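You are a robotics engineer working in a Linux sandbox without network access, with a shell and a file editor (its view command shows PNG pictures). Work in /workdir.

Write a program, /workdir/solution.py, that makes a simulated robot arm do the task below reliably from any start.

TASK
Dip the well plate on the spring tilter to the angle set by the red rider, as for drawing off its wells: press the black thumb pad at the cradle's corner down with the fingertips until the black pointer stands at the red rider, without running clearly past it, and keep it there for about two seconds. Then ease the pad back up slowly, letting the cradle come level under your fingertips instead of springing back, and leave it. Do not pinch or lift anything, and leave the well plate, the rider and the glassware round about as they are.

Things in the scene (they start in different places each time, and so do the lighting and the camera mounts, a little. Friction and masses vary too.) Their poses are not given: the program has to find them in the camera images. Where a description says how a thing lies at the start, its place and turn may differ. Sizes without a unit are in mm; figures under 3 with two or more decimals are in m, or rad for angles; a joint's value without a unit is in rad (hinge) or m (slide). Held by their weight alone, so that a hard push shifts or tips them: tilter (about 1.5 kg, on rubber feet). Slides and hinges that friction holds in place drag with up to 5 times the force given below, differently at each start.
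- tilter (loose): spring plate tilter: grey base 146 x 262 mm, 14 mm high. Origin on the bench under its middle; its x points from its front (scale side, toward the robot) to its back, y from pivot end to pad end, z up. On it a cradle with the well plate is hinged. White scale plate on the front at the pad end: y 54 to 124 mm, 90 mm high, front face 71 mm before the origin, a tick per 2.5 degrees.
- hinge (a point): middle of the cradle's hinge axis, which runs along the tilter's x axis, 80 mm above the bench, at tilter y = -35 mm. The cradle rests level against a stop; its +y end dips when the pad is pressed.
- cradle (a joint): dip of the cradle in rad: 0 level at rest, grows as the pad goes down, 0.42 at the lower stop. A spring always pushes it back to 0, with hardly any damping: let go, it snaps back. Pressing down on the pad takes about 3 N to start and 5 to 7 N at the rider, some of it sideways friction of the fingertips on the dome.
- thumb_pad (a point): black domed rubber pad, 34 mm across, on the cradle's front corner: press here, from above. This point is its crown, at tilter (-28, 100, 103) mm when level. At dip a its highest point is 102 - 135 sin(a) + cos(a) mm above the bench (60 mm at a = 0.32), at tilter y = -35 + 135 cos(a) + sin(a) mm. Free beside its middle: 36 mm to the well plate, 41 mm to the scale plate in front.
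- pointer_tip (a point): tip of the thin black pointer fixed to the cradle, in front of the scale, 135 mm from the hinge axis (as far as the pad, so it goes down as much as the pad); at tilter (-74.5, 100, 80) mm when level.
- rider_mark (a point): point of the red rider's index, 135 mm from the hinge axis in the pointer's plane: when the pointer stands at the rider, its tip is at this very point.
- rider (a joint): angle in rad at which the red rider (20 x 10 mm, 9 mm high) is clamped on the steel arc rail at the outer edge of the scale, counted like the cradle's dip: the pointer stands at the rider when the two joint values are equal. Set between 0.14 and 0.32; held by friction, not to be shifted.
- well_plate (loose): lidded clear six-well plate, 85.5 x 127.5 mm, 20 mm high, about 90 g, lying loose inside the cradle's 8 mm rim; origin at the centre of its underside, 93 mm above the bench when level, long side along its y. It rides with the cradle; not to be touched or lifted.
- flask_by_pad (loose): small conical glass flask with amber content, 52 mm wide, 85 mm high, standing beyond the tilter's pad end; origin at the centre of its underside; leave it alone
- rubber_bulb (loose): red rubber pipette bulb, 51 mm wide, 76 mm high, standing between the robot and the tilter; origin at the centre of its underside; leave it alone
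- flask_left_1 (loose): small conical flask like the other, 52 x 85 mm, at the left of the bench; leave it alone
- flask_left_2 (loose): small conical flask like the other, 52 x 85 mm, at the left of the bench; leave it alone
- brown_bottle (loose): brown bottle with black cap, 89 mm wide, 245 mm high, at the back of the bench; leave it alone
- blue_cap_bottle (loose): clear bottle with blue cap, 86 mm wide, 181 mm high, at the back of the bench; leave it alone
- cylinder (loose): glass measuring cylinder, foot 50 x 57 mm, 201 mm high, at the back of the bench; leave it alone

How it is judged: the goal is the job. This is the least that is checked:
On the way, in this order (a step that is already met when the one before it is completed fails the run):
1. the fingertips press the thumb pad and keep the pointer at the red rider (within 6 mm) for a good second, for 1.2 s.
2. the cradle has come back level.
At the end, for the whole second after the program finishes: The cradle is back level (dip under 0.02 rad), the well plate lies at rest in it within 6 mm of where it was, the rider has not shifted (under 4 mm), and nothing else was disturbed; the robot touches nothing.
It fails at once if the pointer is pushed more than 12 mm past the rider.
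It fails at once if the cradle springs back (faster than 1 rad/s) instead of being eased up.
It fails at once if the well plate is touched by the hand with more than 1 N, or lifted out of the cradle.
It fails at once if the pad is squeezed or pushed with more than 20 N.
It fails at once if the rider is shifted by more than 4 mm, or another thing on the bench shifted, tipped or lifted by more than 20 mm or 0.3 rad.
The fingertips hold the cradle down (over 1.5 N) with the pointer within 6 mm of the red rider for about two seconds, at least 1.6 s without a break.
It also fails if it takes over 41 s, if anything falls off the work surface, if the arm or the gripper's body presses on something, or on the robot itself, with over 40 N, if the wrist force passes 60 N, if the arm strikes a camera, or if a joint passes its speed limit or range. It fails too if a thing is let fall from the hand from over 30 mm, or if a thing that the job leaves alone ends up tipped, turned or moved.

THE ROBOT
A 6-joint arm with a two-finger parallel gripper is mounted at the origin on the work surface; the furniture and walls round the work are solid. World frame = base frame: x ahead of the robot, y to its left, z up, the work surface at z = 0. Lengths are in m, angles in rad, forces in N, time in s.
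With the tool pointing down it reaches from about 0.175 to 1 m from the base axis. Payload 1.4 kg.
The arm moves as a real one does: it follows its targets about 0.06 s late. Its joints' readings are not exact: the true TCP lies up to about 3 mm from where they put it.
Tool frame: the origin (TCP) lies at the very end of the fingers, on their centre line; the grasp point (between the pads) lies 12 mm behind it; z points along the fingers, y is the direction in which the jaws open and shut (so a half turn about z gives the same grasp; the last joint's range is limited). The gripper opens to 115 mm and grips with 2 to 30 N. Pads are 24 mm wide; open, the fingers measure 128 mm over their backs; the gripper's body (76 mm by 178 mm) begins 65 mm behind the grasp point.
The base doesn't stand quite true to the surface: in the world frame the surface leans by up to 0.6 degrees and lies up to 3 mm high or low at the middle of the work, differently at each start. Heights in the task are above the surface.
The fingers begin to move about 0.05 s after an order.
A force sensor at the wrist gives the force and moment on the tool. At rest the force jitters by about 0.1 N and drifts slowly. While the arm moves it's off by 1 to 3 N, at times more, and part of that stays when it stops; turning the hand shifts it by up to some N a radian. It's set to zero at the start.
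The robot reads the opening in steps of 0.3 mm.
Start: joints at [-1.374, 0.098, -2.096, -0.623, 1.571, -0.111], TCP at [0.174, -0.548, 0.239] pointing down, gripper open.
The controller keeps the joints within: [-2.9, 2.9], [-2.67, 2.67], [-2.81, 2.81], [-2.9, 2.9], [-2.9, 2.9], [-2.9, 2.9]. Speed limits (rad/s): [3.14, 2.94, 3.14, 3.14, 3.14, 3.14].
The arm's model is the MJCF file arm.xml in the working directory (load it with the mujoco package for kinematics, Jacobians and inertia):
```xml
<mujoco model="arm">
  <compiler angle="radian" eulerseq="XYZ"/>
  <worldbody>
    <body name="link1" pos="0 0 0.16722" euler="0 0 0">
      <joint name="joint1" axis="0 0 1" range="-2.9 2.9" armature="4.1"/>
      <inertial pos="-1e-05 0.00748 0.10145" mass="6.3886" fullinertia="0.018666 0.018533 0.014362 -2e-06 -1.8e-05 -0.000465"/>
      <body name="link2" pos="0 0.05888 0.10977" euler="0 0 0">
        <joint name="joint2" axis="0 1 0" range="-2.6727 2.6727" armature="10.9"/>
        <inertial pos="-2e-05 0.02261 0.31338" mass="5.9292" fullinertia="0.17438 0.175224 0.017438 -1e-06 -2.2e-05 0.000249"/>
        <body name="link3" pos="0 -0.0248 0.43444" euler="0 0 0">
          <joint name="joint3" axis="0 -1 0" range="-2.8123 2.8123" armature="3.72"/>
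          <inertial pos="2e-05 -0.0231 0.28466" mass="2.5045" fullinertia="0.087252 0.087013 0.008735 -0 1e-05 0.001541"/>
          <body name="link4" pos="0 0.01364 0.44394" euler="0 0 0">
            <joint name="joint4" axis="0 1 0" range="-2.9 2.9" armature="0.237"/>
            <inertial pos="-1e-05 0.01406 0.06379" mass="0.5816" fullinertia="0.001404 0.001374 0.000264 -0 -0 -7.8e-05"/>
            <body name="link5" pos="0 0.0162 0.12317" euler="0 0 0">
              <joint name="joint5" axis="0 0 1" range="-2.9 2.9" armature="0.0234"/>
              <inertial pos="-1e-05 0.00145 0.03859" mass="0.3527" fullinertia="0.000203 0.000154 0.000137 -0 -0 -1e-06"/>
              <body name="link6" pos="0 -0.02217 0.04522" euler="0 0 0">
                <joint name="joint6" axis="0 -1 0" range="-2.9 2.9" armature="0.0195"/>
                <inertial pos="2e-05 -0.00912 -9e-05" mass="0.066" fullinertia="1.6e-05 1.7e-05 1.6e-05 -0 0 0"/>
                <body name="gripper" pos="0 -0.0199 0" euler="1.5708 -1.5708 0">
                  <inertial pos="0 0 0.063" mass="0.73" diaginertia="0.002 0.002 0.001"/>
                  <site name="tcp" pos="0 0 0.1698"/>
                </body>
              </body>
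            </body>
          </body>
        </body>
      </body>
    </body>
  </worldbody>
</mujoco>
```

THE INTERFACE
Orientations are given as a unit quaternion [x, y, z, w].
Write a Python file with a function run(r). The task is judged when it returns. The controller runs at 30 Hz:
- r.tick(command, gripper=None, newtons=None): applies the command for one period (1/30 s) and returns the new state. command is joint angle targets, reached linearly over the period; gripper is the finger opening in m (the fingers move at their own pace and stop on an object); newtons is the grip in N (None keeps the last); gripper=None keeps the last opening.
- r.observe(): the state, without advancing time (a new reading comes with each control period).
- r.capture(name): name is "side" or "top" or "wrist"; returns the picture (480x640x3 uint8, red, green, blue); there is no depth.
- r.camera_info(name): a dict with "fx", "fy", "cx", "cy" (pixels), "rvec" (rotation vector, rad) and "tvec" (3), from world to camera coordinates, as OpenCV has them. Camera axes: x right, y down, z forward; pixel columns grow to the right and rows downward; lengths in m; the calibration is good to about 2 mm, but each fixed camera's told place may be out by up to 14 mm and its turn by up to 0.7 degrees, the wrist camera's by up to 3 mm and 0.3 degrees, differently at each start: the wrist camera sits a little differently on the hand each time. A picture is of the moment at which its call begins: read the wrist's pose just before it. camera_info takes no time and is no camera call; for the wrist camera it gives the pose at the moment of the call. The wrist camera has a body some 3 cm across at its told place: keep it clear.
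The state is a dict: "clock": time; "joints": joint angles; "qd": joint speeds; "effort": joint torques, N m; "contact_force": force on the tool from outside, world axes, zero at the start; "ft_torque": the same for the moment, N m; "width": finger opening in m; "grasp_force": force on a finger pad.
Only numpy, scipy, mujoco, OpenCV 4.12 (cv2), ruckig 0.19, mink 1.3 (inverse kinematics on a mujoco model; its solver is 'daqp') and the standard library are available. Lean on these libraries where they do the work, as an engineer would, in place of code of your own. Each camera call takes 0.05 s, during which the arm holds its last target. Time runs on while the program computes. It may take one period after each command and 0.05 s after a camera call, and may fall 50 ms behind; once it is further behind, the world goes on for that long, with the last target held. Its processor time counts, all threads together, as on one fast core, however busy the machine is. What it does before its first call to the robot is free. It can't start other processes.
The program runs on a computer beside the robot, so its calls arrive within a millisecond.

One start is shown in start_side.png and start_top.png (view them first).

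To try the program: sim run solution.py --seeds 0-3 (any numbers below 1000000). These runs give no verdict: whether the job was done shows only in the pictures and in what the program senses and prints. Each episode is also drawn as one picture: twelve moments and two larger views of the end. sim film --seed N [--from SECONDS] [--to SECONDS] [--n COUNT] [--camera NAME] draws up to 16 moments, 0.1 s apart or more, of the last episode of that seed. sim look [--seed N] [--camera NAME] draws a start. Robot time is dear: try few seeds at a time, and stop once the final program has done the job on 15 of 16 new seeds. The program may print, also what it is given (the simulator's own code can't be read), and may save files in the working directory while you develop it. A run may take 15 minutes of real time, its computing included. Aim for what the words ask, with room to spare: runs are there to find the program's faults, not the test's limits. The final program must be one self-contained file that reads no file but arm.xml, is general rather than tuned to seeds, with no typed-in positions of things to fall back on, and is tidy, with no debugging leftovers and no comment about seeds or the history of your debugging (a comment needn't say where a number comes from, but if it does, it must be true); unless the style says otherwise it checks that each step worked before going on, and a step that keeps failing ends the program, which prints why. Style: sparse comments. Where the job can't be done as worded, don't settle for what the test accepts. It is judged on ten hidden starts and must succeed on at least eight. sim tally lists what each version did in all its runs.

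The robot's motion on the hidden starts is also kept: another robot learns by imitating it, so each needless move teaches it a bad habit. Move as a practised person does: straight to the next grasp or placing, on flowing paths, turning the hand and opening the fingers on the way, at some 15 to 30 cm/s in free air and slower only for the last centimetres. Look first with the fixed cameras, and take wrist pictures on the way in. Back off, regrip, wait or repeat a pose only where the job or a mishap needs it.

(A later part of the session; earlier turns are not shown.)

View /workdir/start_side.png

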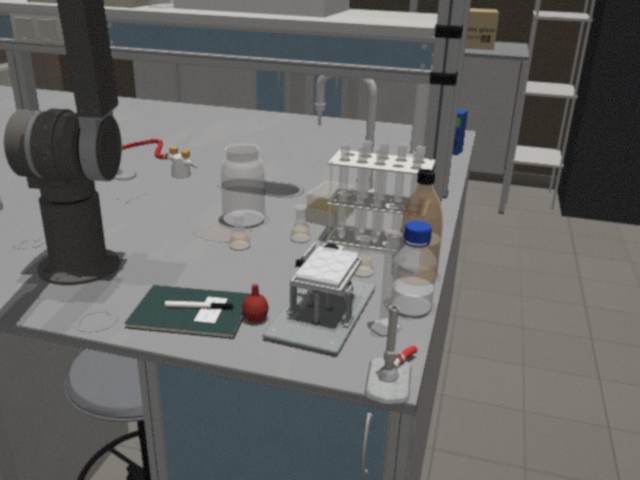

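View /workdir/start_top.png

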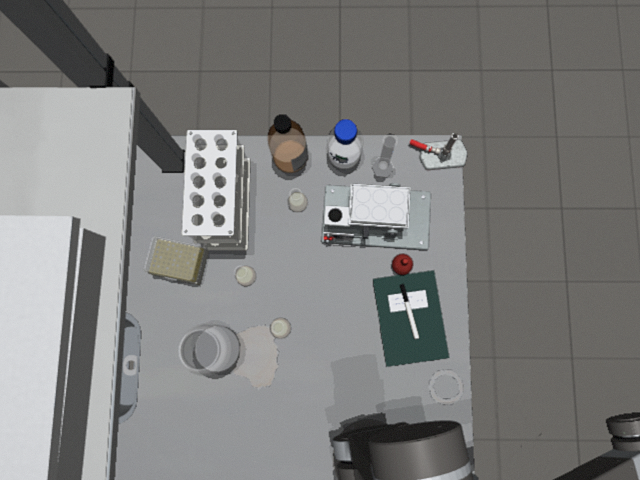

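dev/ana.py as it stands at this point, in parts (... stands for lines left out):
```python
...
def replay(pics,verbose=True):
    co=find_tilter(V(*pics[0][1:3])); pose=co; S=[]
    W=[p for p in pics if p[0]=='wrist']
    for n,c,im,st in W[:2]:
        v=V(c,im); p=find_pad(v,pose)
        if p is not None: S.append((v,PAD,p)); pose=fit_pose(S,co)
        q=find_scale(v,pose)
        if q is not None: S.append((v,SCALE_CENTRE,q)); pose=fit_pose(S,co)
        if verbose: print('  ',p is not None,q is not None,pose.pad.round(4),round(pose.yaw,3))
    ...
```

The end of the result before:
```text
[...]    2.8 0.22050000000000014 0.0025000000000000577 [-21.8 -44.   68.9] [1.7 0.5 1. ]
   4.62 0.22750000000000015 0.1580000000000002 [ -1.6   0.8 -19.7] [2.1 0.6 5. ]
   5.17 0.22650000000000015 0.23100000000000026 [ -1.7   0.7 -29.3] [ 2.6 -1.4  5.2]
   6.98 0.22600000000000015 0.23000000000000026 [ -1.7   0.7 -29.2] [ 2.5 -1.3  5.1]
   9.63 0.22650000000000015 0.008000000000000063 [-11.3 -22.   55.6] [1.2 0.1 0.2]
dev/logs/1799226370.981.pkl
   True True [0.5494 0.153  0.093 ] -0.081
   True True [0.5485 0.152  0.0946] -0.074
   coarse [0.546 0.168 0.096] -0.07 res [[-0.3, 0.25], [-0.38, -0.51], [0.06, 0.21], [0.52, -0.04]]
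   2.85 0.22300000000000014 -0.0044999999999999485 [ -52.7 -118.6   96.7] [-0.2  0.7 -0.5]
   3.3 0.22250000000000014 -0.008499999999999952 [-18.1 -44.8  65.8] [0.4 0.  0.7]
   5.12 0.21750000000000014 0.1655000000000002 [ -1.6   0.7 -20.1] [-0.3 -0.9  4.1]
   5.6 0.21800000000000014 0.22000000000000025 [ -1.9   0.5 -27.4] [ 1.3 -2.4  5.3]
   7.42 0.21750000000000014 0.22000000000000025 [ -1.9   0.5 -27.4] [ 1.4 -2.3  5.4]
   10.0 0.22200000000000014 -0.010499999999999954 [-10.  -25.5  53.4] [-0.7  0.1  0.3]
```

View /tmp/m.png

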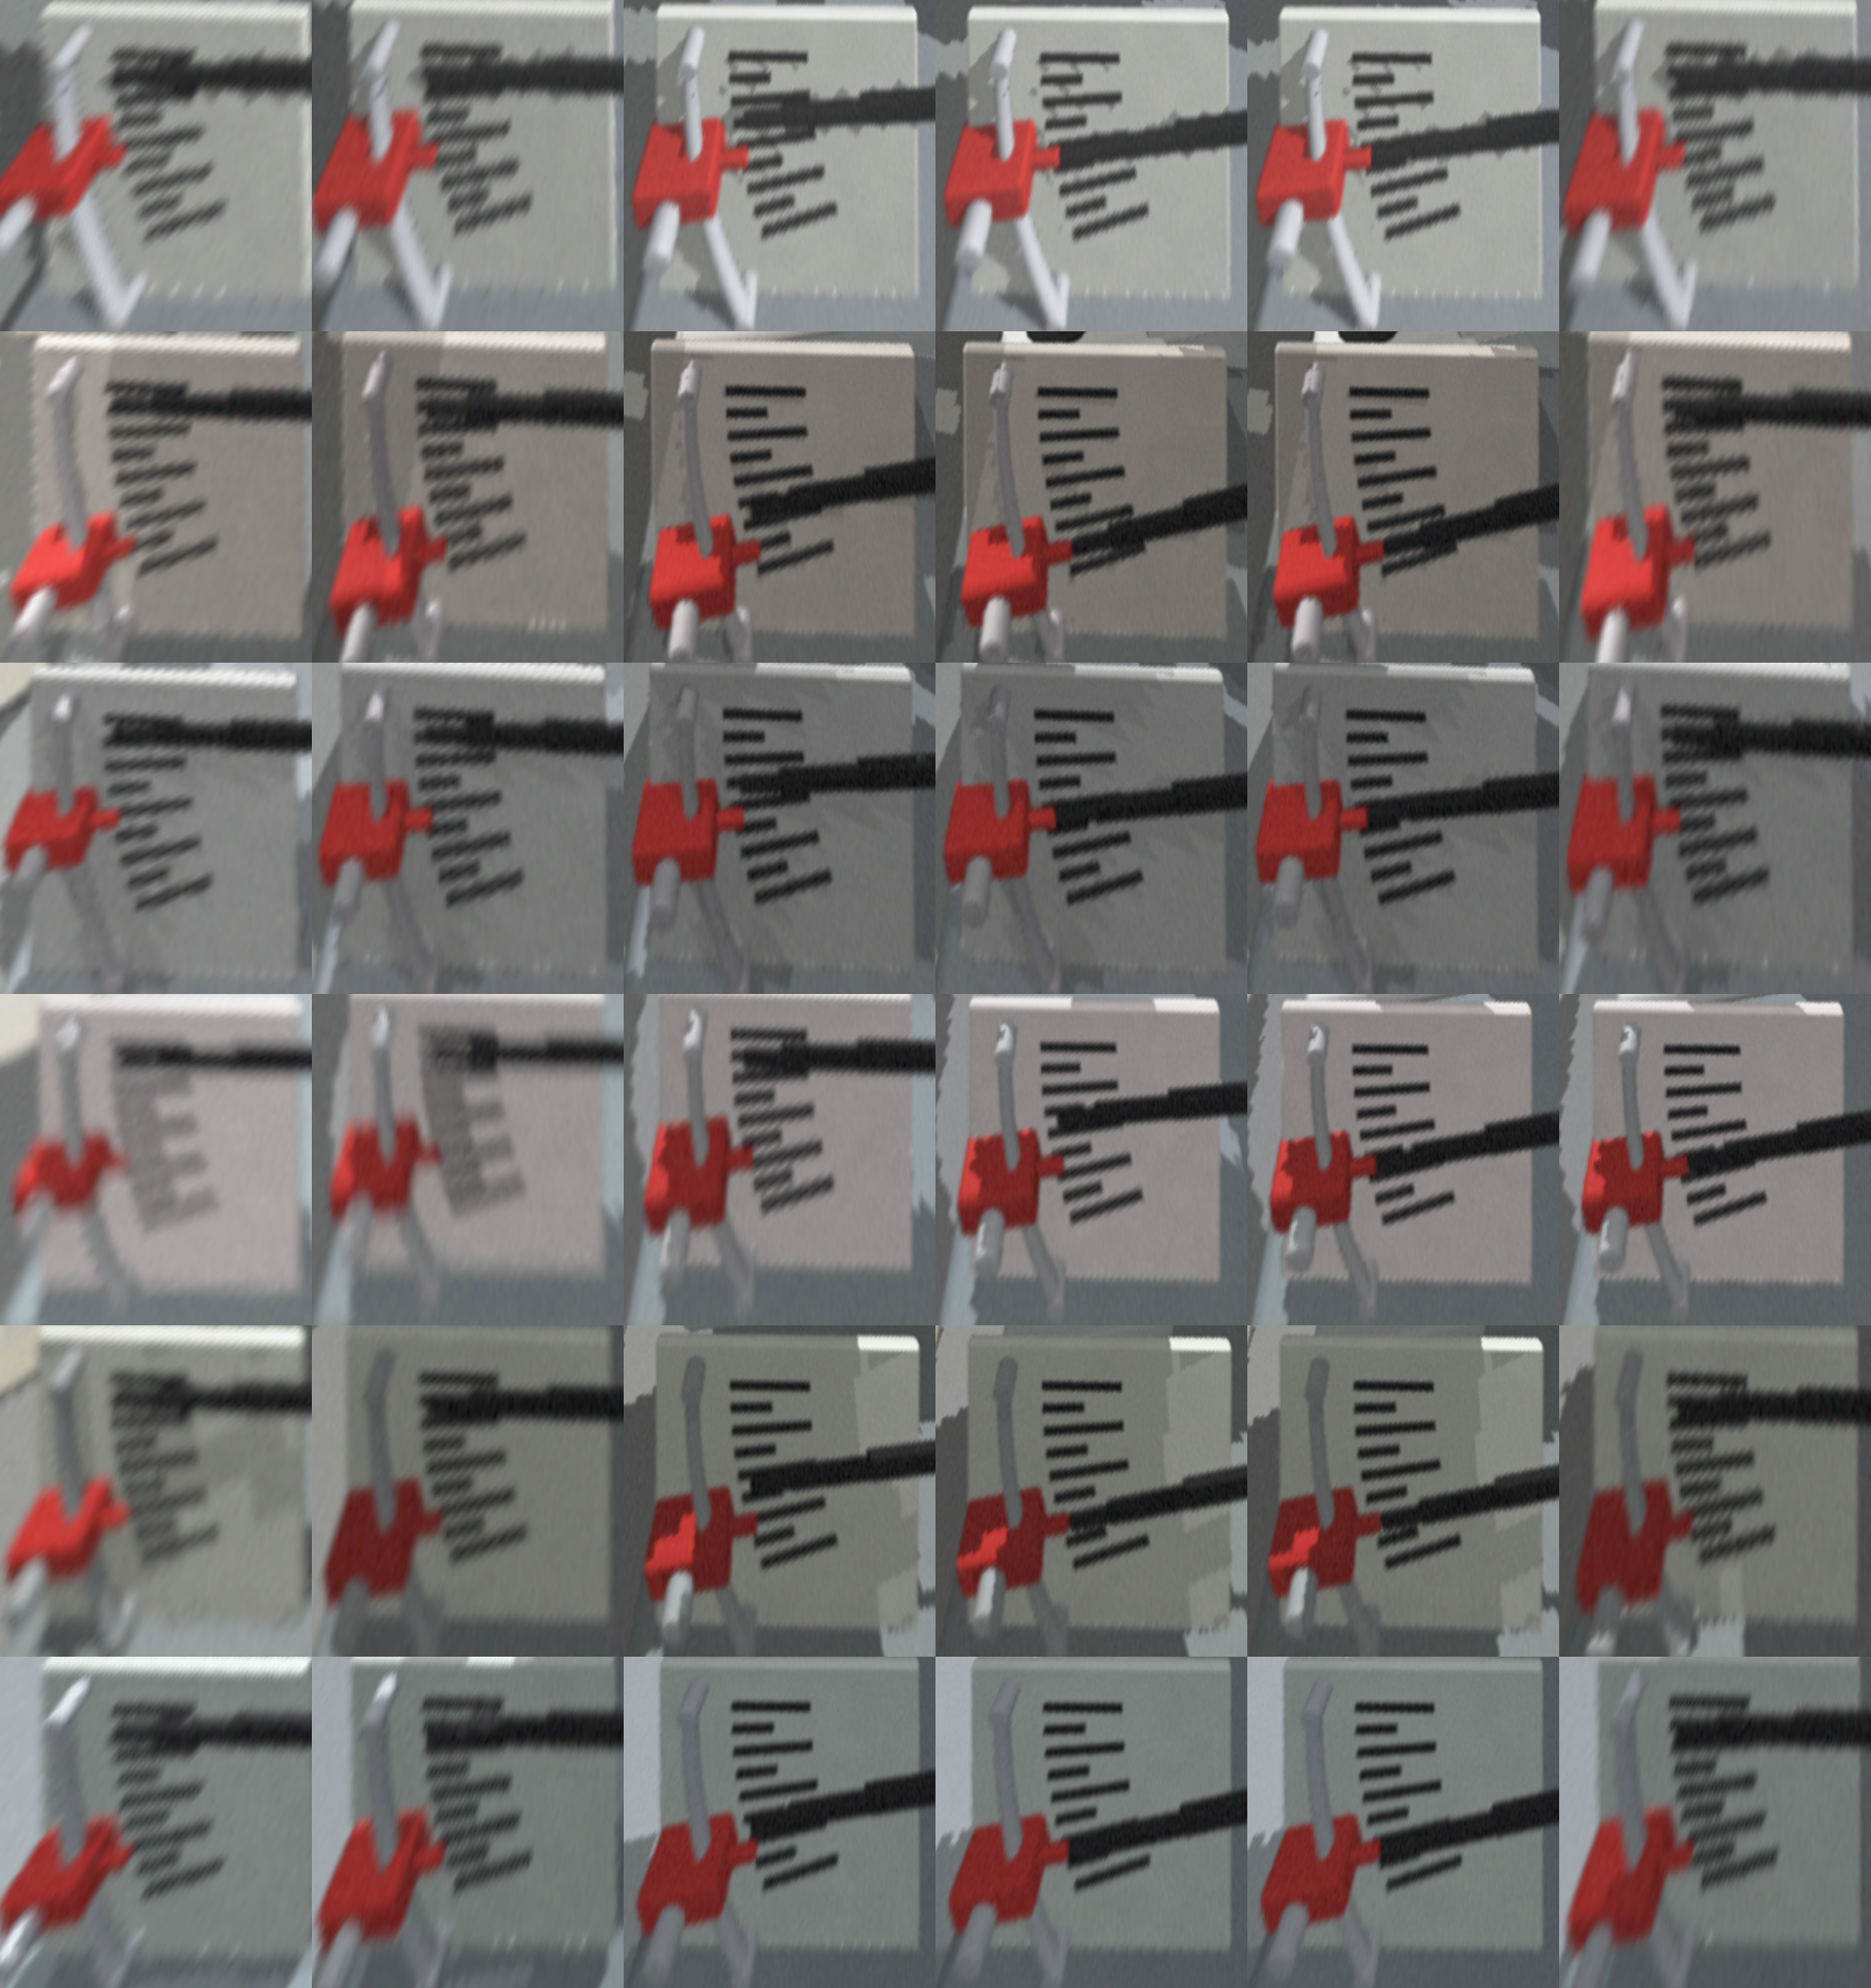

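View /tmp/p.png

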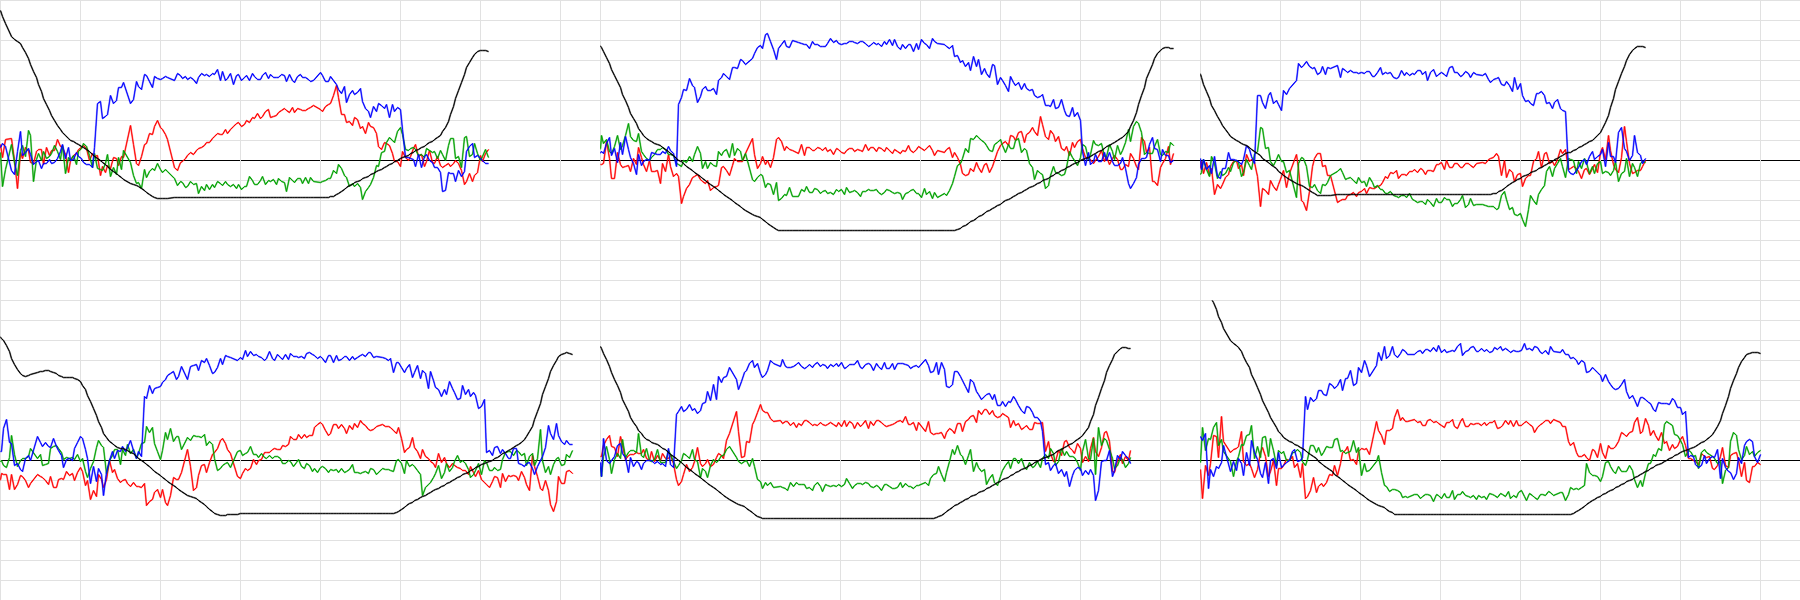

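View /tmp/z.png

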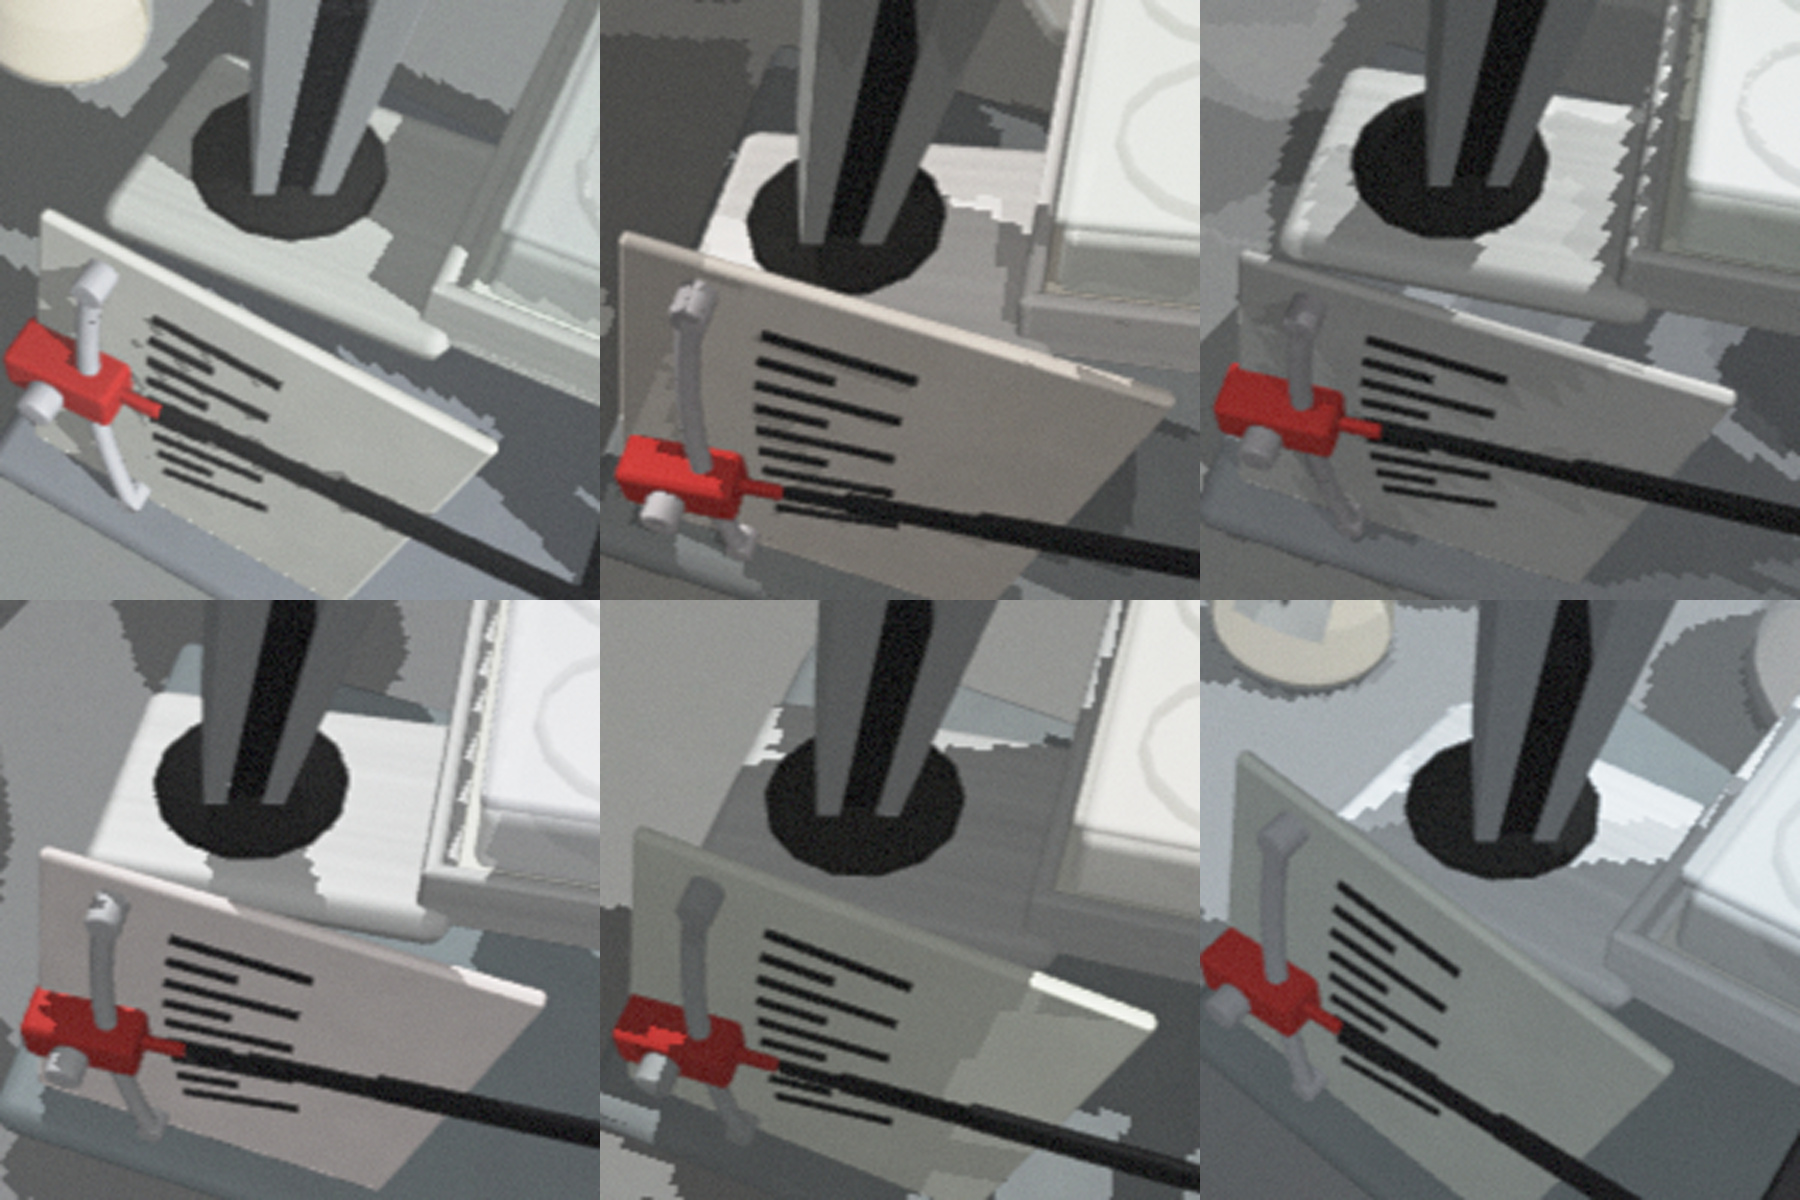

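```bash
cd /workdir; python - <<'E'
s=open('solution.py').read()
def rep(a,b):
    global s
    assert s.count(a)==1,a
    s=s.replace(a,b)
rep("LOOKS, HOVER = (0.170, 0.085), 0.045\n","""PAD_LOOKS = (0.155, 0.125, 0.095)           # the later ones serve only if the first fails
SCALE_LOOKS = (0.050, 0.032, 0.020)         # slow enough here for the ticks to be sharp
""")
rep("""    sight = (view.position - pose(SCALE_CENTRE)) @ pose.rot
    if -sight[0] < 0.2 * sight[2]:                              # too nearly edge-on
        return None
""","")
rep("[LOOKS[1], self.heights[-1]]","[PAD_LOOKS[-1], self.heights[-1]]")
rep("np.radians(2.5), 0.1388,","np.radians(2.5), 0.1386,")
a=s.index("def approach("); b=s.index("def read_gap(")
s=s[:a]+'''def approach(robot, hand, coarse):
    """Flies in to just above the pad; returns the tilter's pose and the rider's dip."""
    hand.head_for(ENTRY, TRAVEL_SPEED, -PRESS_SPEED)
    for height in PAD_LOOKS:
        hand.run_down_to(height)
        view = View(robot, "wrist")
        pad = find_pad(view, coarse)
        if pad is not None:
            break
    else:
        raise Failure("the wrist camera does not show the pad")
    sightings = [(view, PAD, pad)]
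    pose = fit_pose(sightings, coarse)
    hand.aim(pose)

    for height in SCALE_LOOKS:
        hand.run_down_to(height)
        view = View(robot, "wrist")
        pad = find_pad(view, pose)
        if pad is not None:
            sightings.append((view, PAD, pad))
            pose = fit_pose(sightings, coarse)
        scale, rider = find_scale(view, pose), None
        if scale is not None:
            sightings.append((view, SCALE_CENTRE, scale))
            pose = fit_pose(sightings, coarse)
            rider = read_rider(view, pose)
        hand.aim(pose)
        if rider is not None:
            break
    else:
        raise Failure("the wrist camera does not show the scale and the rider")
    hand.run_down_to(ENTRY + 0.001)
    hand.free_force = np.array(hand.state["contact_force"])
    return pose, rider


'''+s[b:]
rep("""    def settle(self, periods=4):
        while not self.guarded_step():
            pass
        for _ in range(periods):""","""    def settle(self):
        while not self.guarded_step():
            pass
        for _ in range(4):""")
open('solution.py','w').write(s)

s=open('dev/ana.py').read()
rep("    for n,c,im,st in W[:2]:","    for k,(n,c,im,st) in enumerate(W[:2]):")
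rep("q=find_scale(v,pose)","q=find_scale(v,pose) if k else None")
open('dev/ana.py','w').write(s)
E
python dev/dry.py | head -5; mv dev/logs/* dev/old; cat solution.py dev/wrap.py > dev/logged.py; sim run dev/logged.py --seeds 11,8,14,17,27 | grep -v drawn;  python dev/ana.py dev/logs/*.pkl; python dev/plot.py dev/logs/*.pkl
```

View /tmp/m.png

View /tmp/raw.png

View /tmp/p.png

```text
3.2333333333333334 8.366666666666667 qd [0.73 0.54 0.37 0.62 0.21 1.18] qdd [0.9 2.2 0.7 2.3 0.4 2.2] [-0.22  0.42 -2.63 -1.69  1.72  2.23] 2.24 -2.64 over plate z 0.168 ms/tick 0.461461529880478
3.9 9.0 qd [0.88 0.59 0.43 0.44 0.23 1.21] qdd [1.  1.8 0.8 1.6 0.4 1.8] [ 0.35  0.46 -2.51 -1.63  1.45  2.75] 2.75 -2.71 over plate z 0.154 ms/tick 0.2675582333333332
3.5666666666666664 8.666666666666666 qd [0.64 0.43 0.32 0.42 0.19 1.43] qdd [0.7 1.3 0.6 1.1 0.4 2.5] [-0.1   0.58 -2.22 -1.49  1.56  2.75] 2.75 -2.45 over plate z 0.162 ms/tick 0.26070660769230786
4.166666666666667 9.3 qd [0.65 0.47 0.32 0.41 0.15 1.08] qdd [0.7 1.3 0.6 1.  0.3 1.8] [ 0.21  0.61 -2.13 -1.43  1.62  2.66] 2.67 -2.48 over plate z 0.163 ms/tick 0.2669543942652332
3.6 8.733333333333333 qd [0.72 0.46 0.37 0.44 0.19 1.33] qdd [0.8 1.6 0.7 1.4 0.4 2.3] [ 0.02  0.51 -2.4  -1.61  1.55  2.75] 2.75 -2.56 over plate z 0.159 ms/tick 0.25923800763358806
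seed 11: ran (10.78 s)
  peaks (forces smoothed over 0.04 s; joint_speed as a share of its limit): {'wrist_N': 5.87, 'joint_speed': 0.39}
  printed:
    held at 0.183 rad with 4.6 N, pointer +0.1 mm past the rider
    done, cradle level (-0.007 rad)
    dev/logs/1799226469.814.pkl
seed 8: ran (10.72 s)
  peaks (forces smoothed over 0.04 s; joint_speed as a share of its limit): {'wrist_N': 4.5, 'joint_speed': 0.38}
  printed:
    held at 0.148 rad with 4.9 N, pointer +0.0 mm past the rider
    done, cradle level (-0.011 rad)
    dev/logs/1799226470.568.pkl
seed 14: ran (11.02 s)
  peaks (forces smoothed over 0.04 s; joint_speed as a share of its limit): {'wrist_N': 6.57, 'joint_speed': 0.38}
  printed:
    held at 0.217 rad with 6.2 N, pointer +0.3 mm past the rider
    done, cradle level (-0.002 rad)
    dev/logs/1799226462.730.pkl
seed 17: ran (11.75 s)
  peaks (forces smoothed over 0.04 s; joint_speed as a share of its limit): {'wrist_N': 5.93, 'joint_speed': 0.41}
  printed:
    held at 0.265 rad with 6.3 N, pointer +0.3 mm past the rider
    done, cradle level (-0.007 rad)
    dev/logs/1799226463.104.pkl
seed 27: ran (10.82 s)
  peaks (forces smoothed over 0.04 s; joint_speed as a share of its limit): {'wrist_N': 5.49, 'joint_speed': 0.38}
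  printed:
    held at 0.179 rad with 5.0 N, pointer +0.1 mm past the rider
    done, cradle level (-0.012 rad)
    dev/logs/1799226475.679.pkl
5 run
dev/logs/1799226462.730.pkl
   True False [0.4775 0.0675 0.096 ] 0.279
   True True [0.4794 0.0689 0.0936] 0.308
   coarse [0.476 0.08  0.096] 0.279 res [[-0.23, 0.13], [0.12, 0.02], [0.05, -0.12]]
   2.55 0.21400000000000013 -0.008999999999999952 [-76.2 -77.7  95.4] [ 1.1  1.3 -0.3]
   3.13 0.21700000000000014 -0.0019999999999999463 [-16.6 -15.9  51.7] [0.7 0.4 0.1]
   4.72 0.21550000000000014 0.1615000000000002 [ -1.5   0.5 -19.6] [ 1.6 -0.8  4.6]
   5.2 0.21600000000000014 0.21800000000000025 [ -1.6   0.4 -27.1] [ 2.5 -2.5  5.2]
   7.02 0.21550000000000014 0.21750000000000025 [ -1.6   0.4 -27. ] [ 2.2 -2.6  5.2]
   9.57 0.21600000000000014 -0.0019999999999999463 [-16.7 -19.8  55. ] [-0.3  0.4  0.2]
dev/logs/1799226463.104.pkl
   True False [0.5184 0.0762 0.096 ] 0.061
   True True [0.5189 0.0762 0.0954] 0.071
   coarse [0.506 0.084 0.096] 0.061 res [[-0.28, -0.12], [0.17, 0.31], [0.05, -0.23]]
   2.58 0.2605000000000002 -0.012499999999999956 [-73.2 -99.7  95.4] [ 2.5 -1.1  1.5]
   3.17 0.2645000000000002 -0.007499999999999951 [-12.4 -20.   52.7] [0.8 1.6 0.6]
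   4.95 0.2655000000000002 0.18550000000000022 [ -1.6   0.9 -25. ] [1.3 0.8 5.2]
   5.53 0.2655000000000002 0.2675000000000003 [ -1.7   0.3 -35.7] [ 2.  -1.2  6.1]
   7.35 0.2655000000000002 0.2675000000000003 [ -1.6   0.3 -35.7] [ 1.9 -1.3  6.1]
   10.3 0.2660000000000002 -0.007499999999999951 [-12.9 -22.4  54.8] [ 0.6 -0.3  0.6]
dev/logs/1799226469.814.pkl
   True False [0.488  0.0695 0.096 ] 0.227
   True True [0.4916 0.0716 0.0914] 0.222
   coarse [0.472 0.066 0.096] 0.227 res [[-0.74, -0.4], [0.5, 1.0], [0.05, -0.74]]
   2.48 0.1720000000000001 -0.023999999999999966 [-91.2 -99.4 100. ] [ 0.5 -0.8  0.8]
   3.07 0.1830000000000001 -0.014499999999999957 [-17.3 -18.4  55.9] [-0.2  0.5  1.2]
   4.48 0.19350000000000012 0.11900000000000016 [ -1.6   0.5 -14.3] [0.  0.3 4.3]
   5.07 0.19200000000000012 0.19650000000000023 [ -1.7   0.6 -24.5] [ 0.4 -0.9  4.8]
   6.88 0.19250000000000012 0.19350000000000023 [ -2.    0.8 -24.1] [ 1.8 -1.7  5. ]
   9.33 0.1890000000000001 -0.006999999999999951 [-15.  -20.6  55.1] [-0.4  0.7 -0.1]
dev/logs/1799226470.568.pkl
   True False [0.4525 0.1519 0.096 ] 0.262
   True True [0.4532 0.1522 0.095 ] 0.263
   coarse [0.452 0.144 0.096] 0.262 res [[-0.41, -0.25], [0.28, 0.62], [0.03, -0.46]]
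   2.72 0.13700000000000007 -0.019999999999999962 [ -68.6 -109.8   93.6] [-1.8  3.7 -1.1]
   3.3 0.14750000000000008 -0.012499999999999956 [-13.3 -18.1  51.3] [-0.9  2.7 -0.8]
   4.55 0.15300000000000008 0.07050000000000012 [-1.7  0.3 -9.5] [-1.3  1.3  3.3]
   5.17 0.15250000000000008 0.1565000000000002 [ -1.8   0.8 -21. ] [-1.   1.6  3.9]
   6.98 0.15250000000000008 0.1525000000000002 [ -1.9   0.8 -20.5] [0.8 1.5 4. ]
   9.27 0.14900000000000008 -0.010999999999999954 [-14.6 -22.6  54.2] [-0.9  2.2 -0.3]
dev/logs/1799226475.679.pkl
   True False [0.4863 0.1487 0.096 ] 0.052
   True True [0.4882 0.1498 0.0938] 0.056
   coarse [0.496 0.142 0.096] 0.052 res [[-0.66, 0.03], [0.35, 0.52], [0.17, -0.58]]
   2.75 0.1815000000000001 -0.003999999999999948 [ -45.5 -122.8   95.3] [ 0.8 -1.9  1.1]
   3.33 0.1785000000000001 -0.012999999999999956 [-13.8 -22.5  54.2] [-0.7 -0.3 -0.6]
   4.75 0.1770000000000001 0.11950000000000016 [ -1.5   0.7 -13.8] [ 0.5 -0.1  3.2]
   5.23 0.1775000000000001 0.18050000000000022 [ -1.7   0.7 -21.9] [ 1.8 -0.4  4.7]
   7.05 0.1770000000000001 0.1775000000000002 [ -2.    0.8 -21.5] [ 1.7 -0.4  4.7]
   9.37 0.1790000000000001 -0.012499999999999956 [-11.6 -24.2  54. ] [-0.8 -0.6  0. ]
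```

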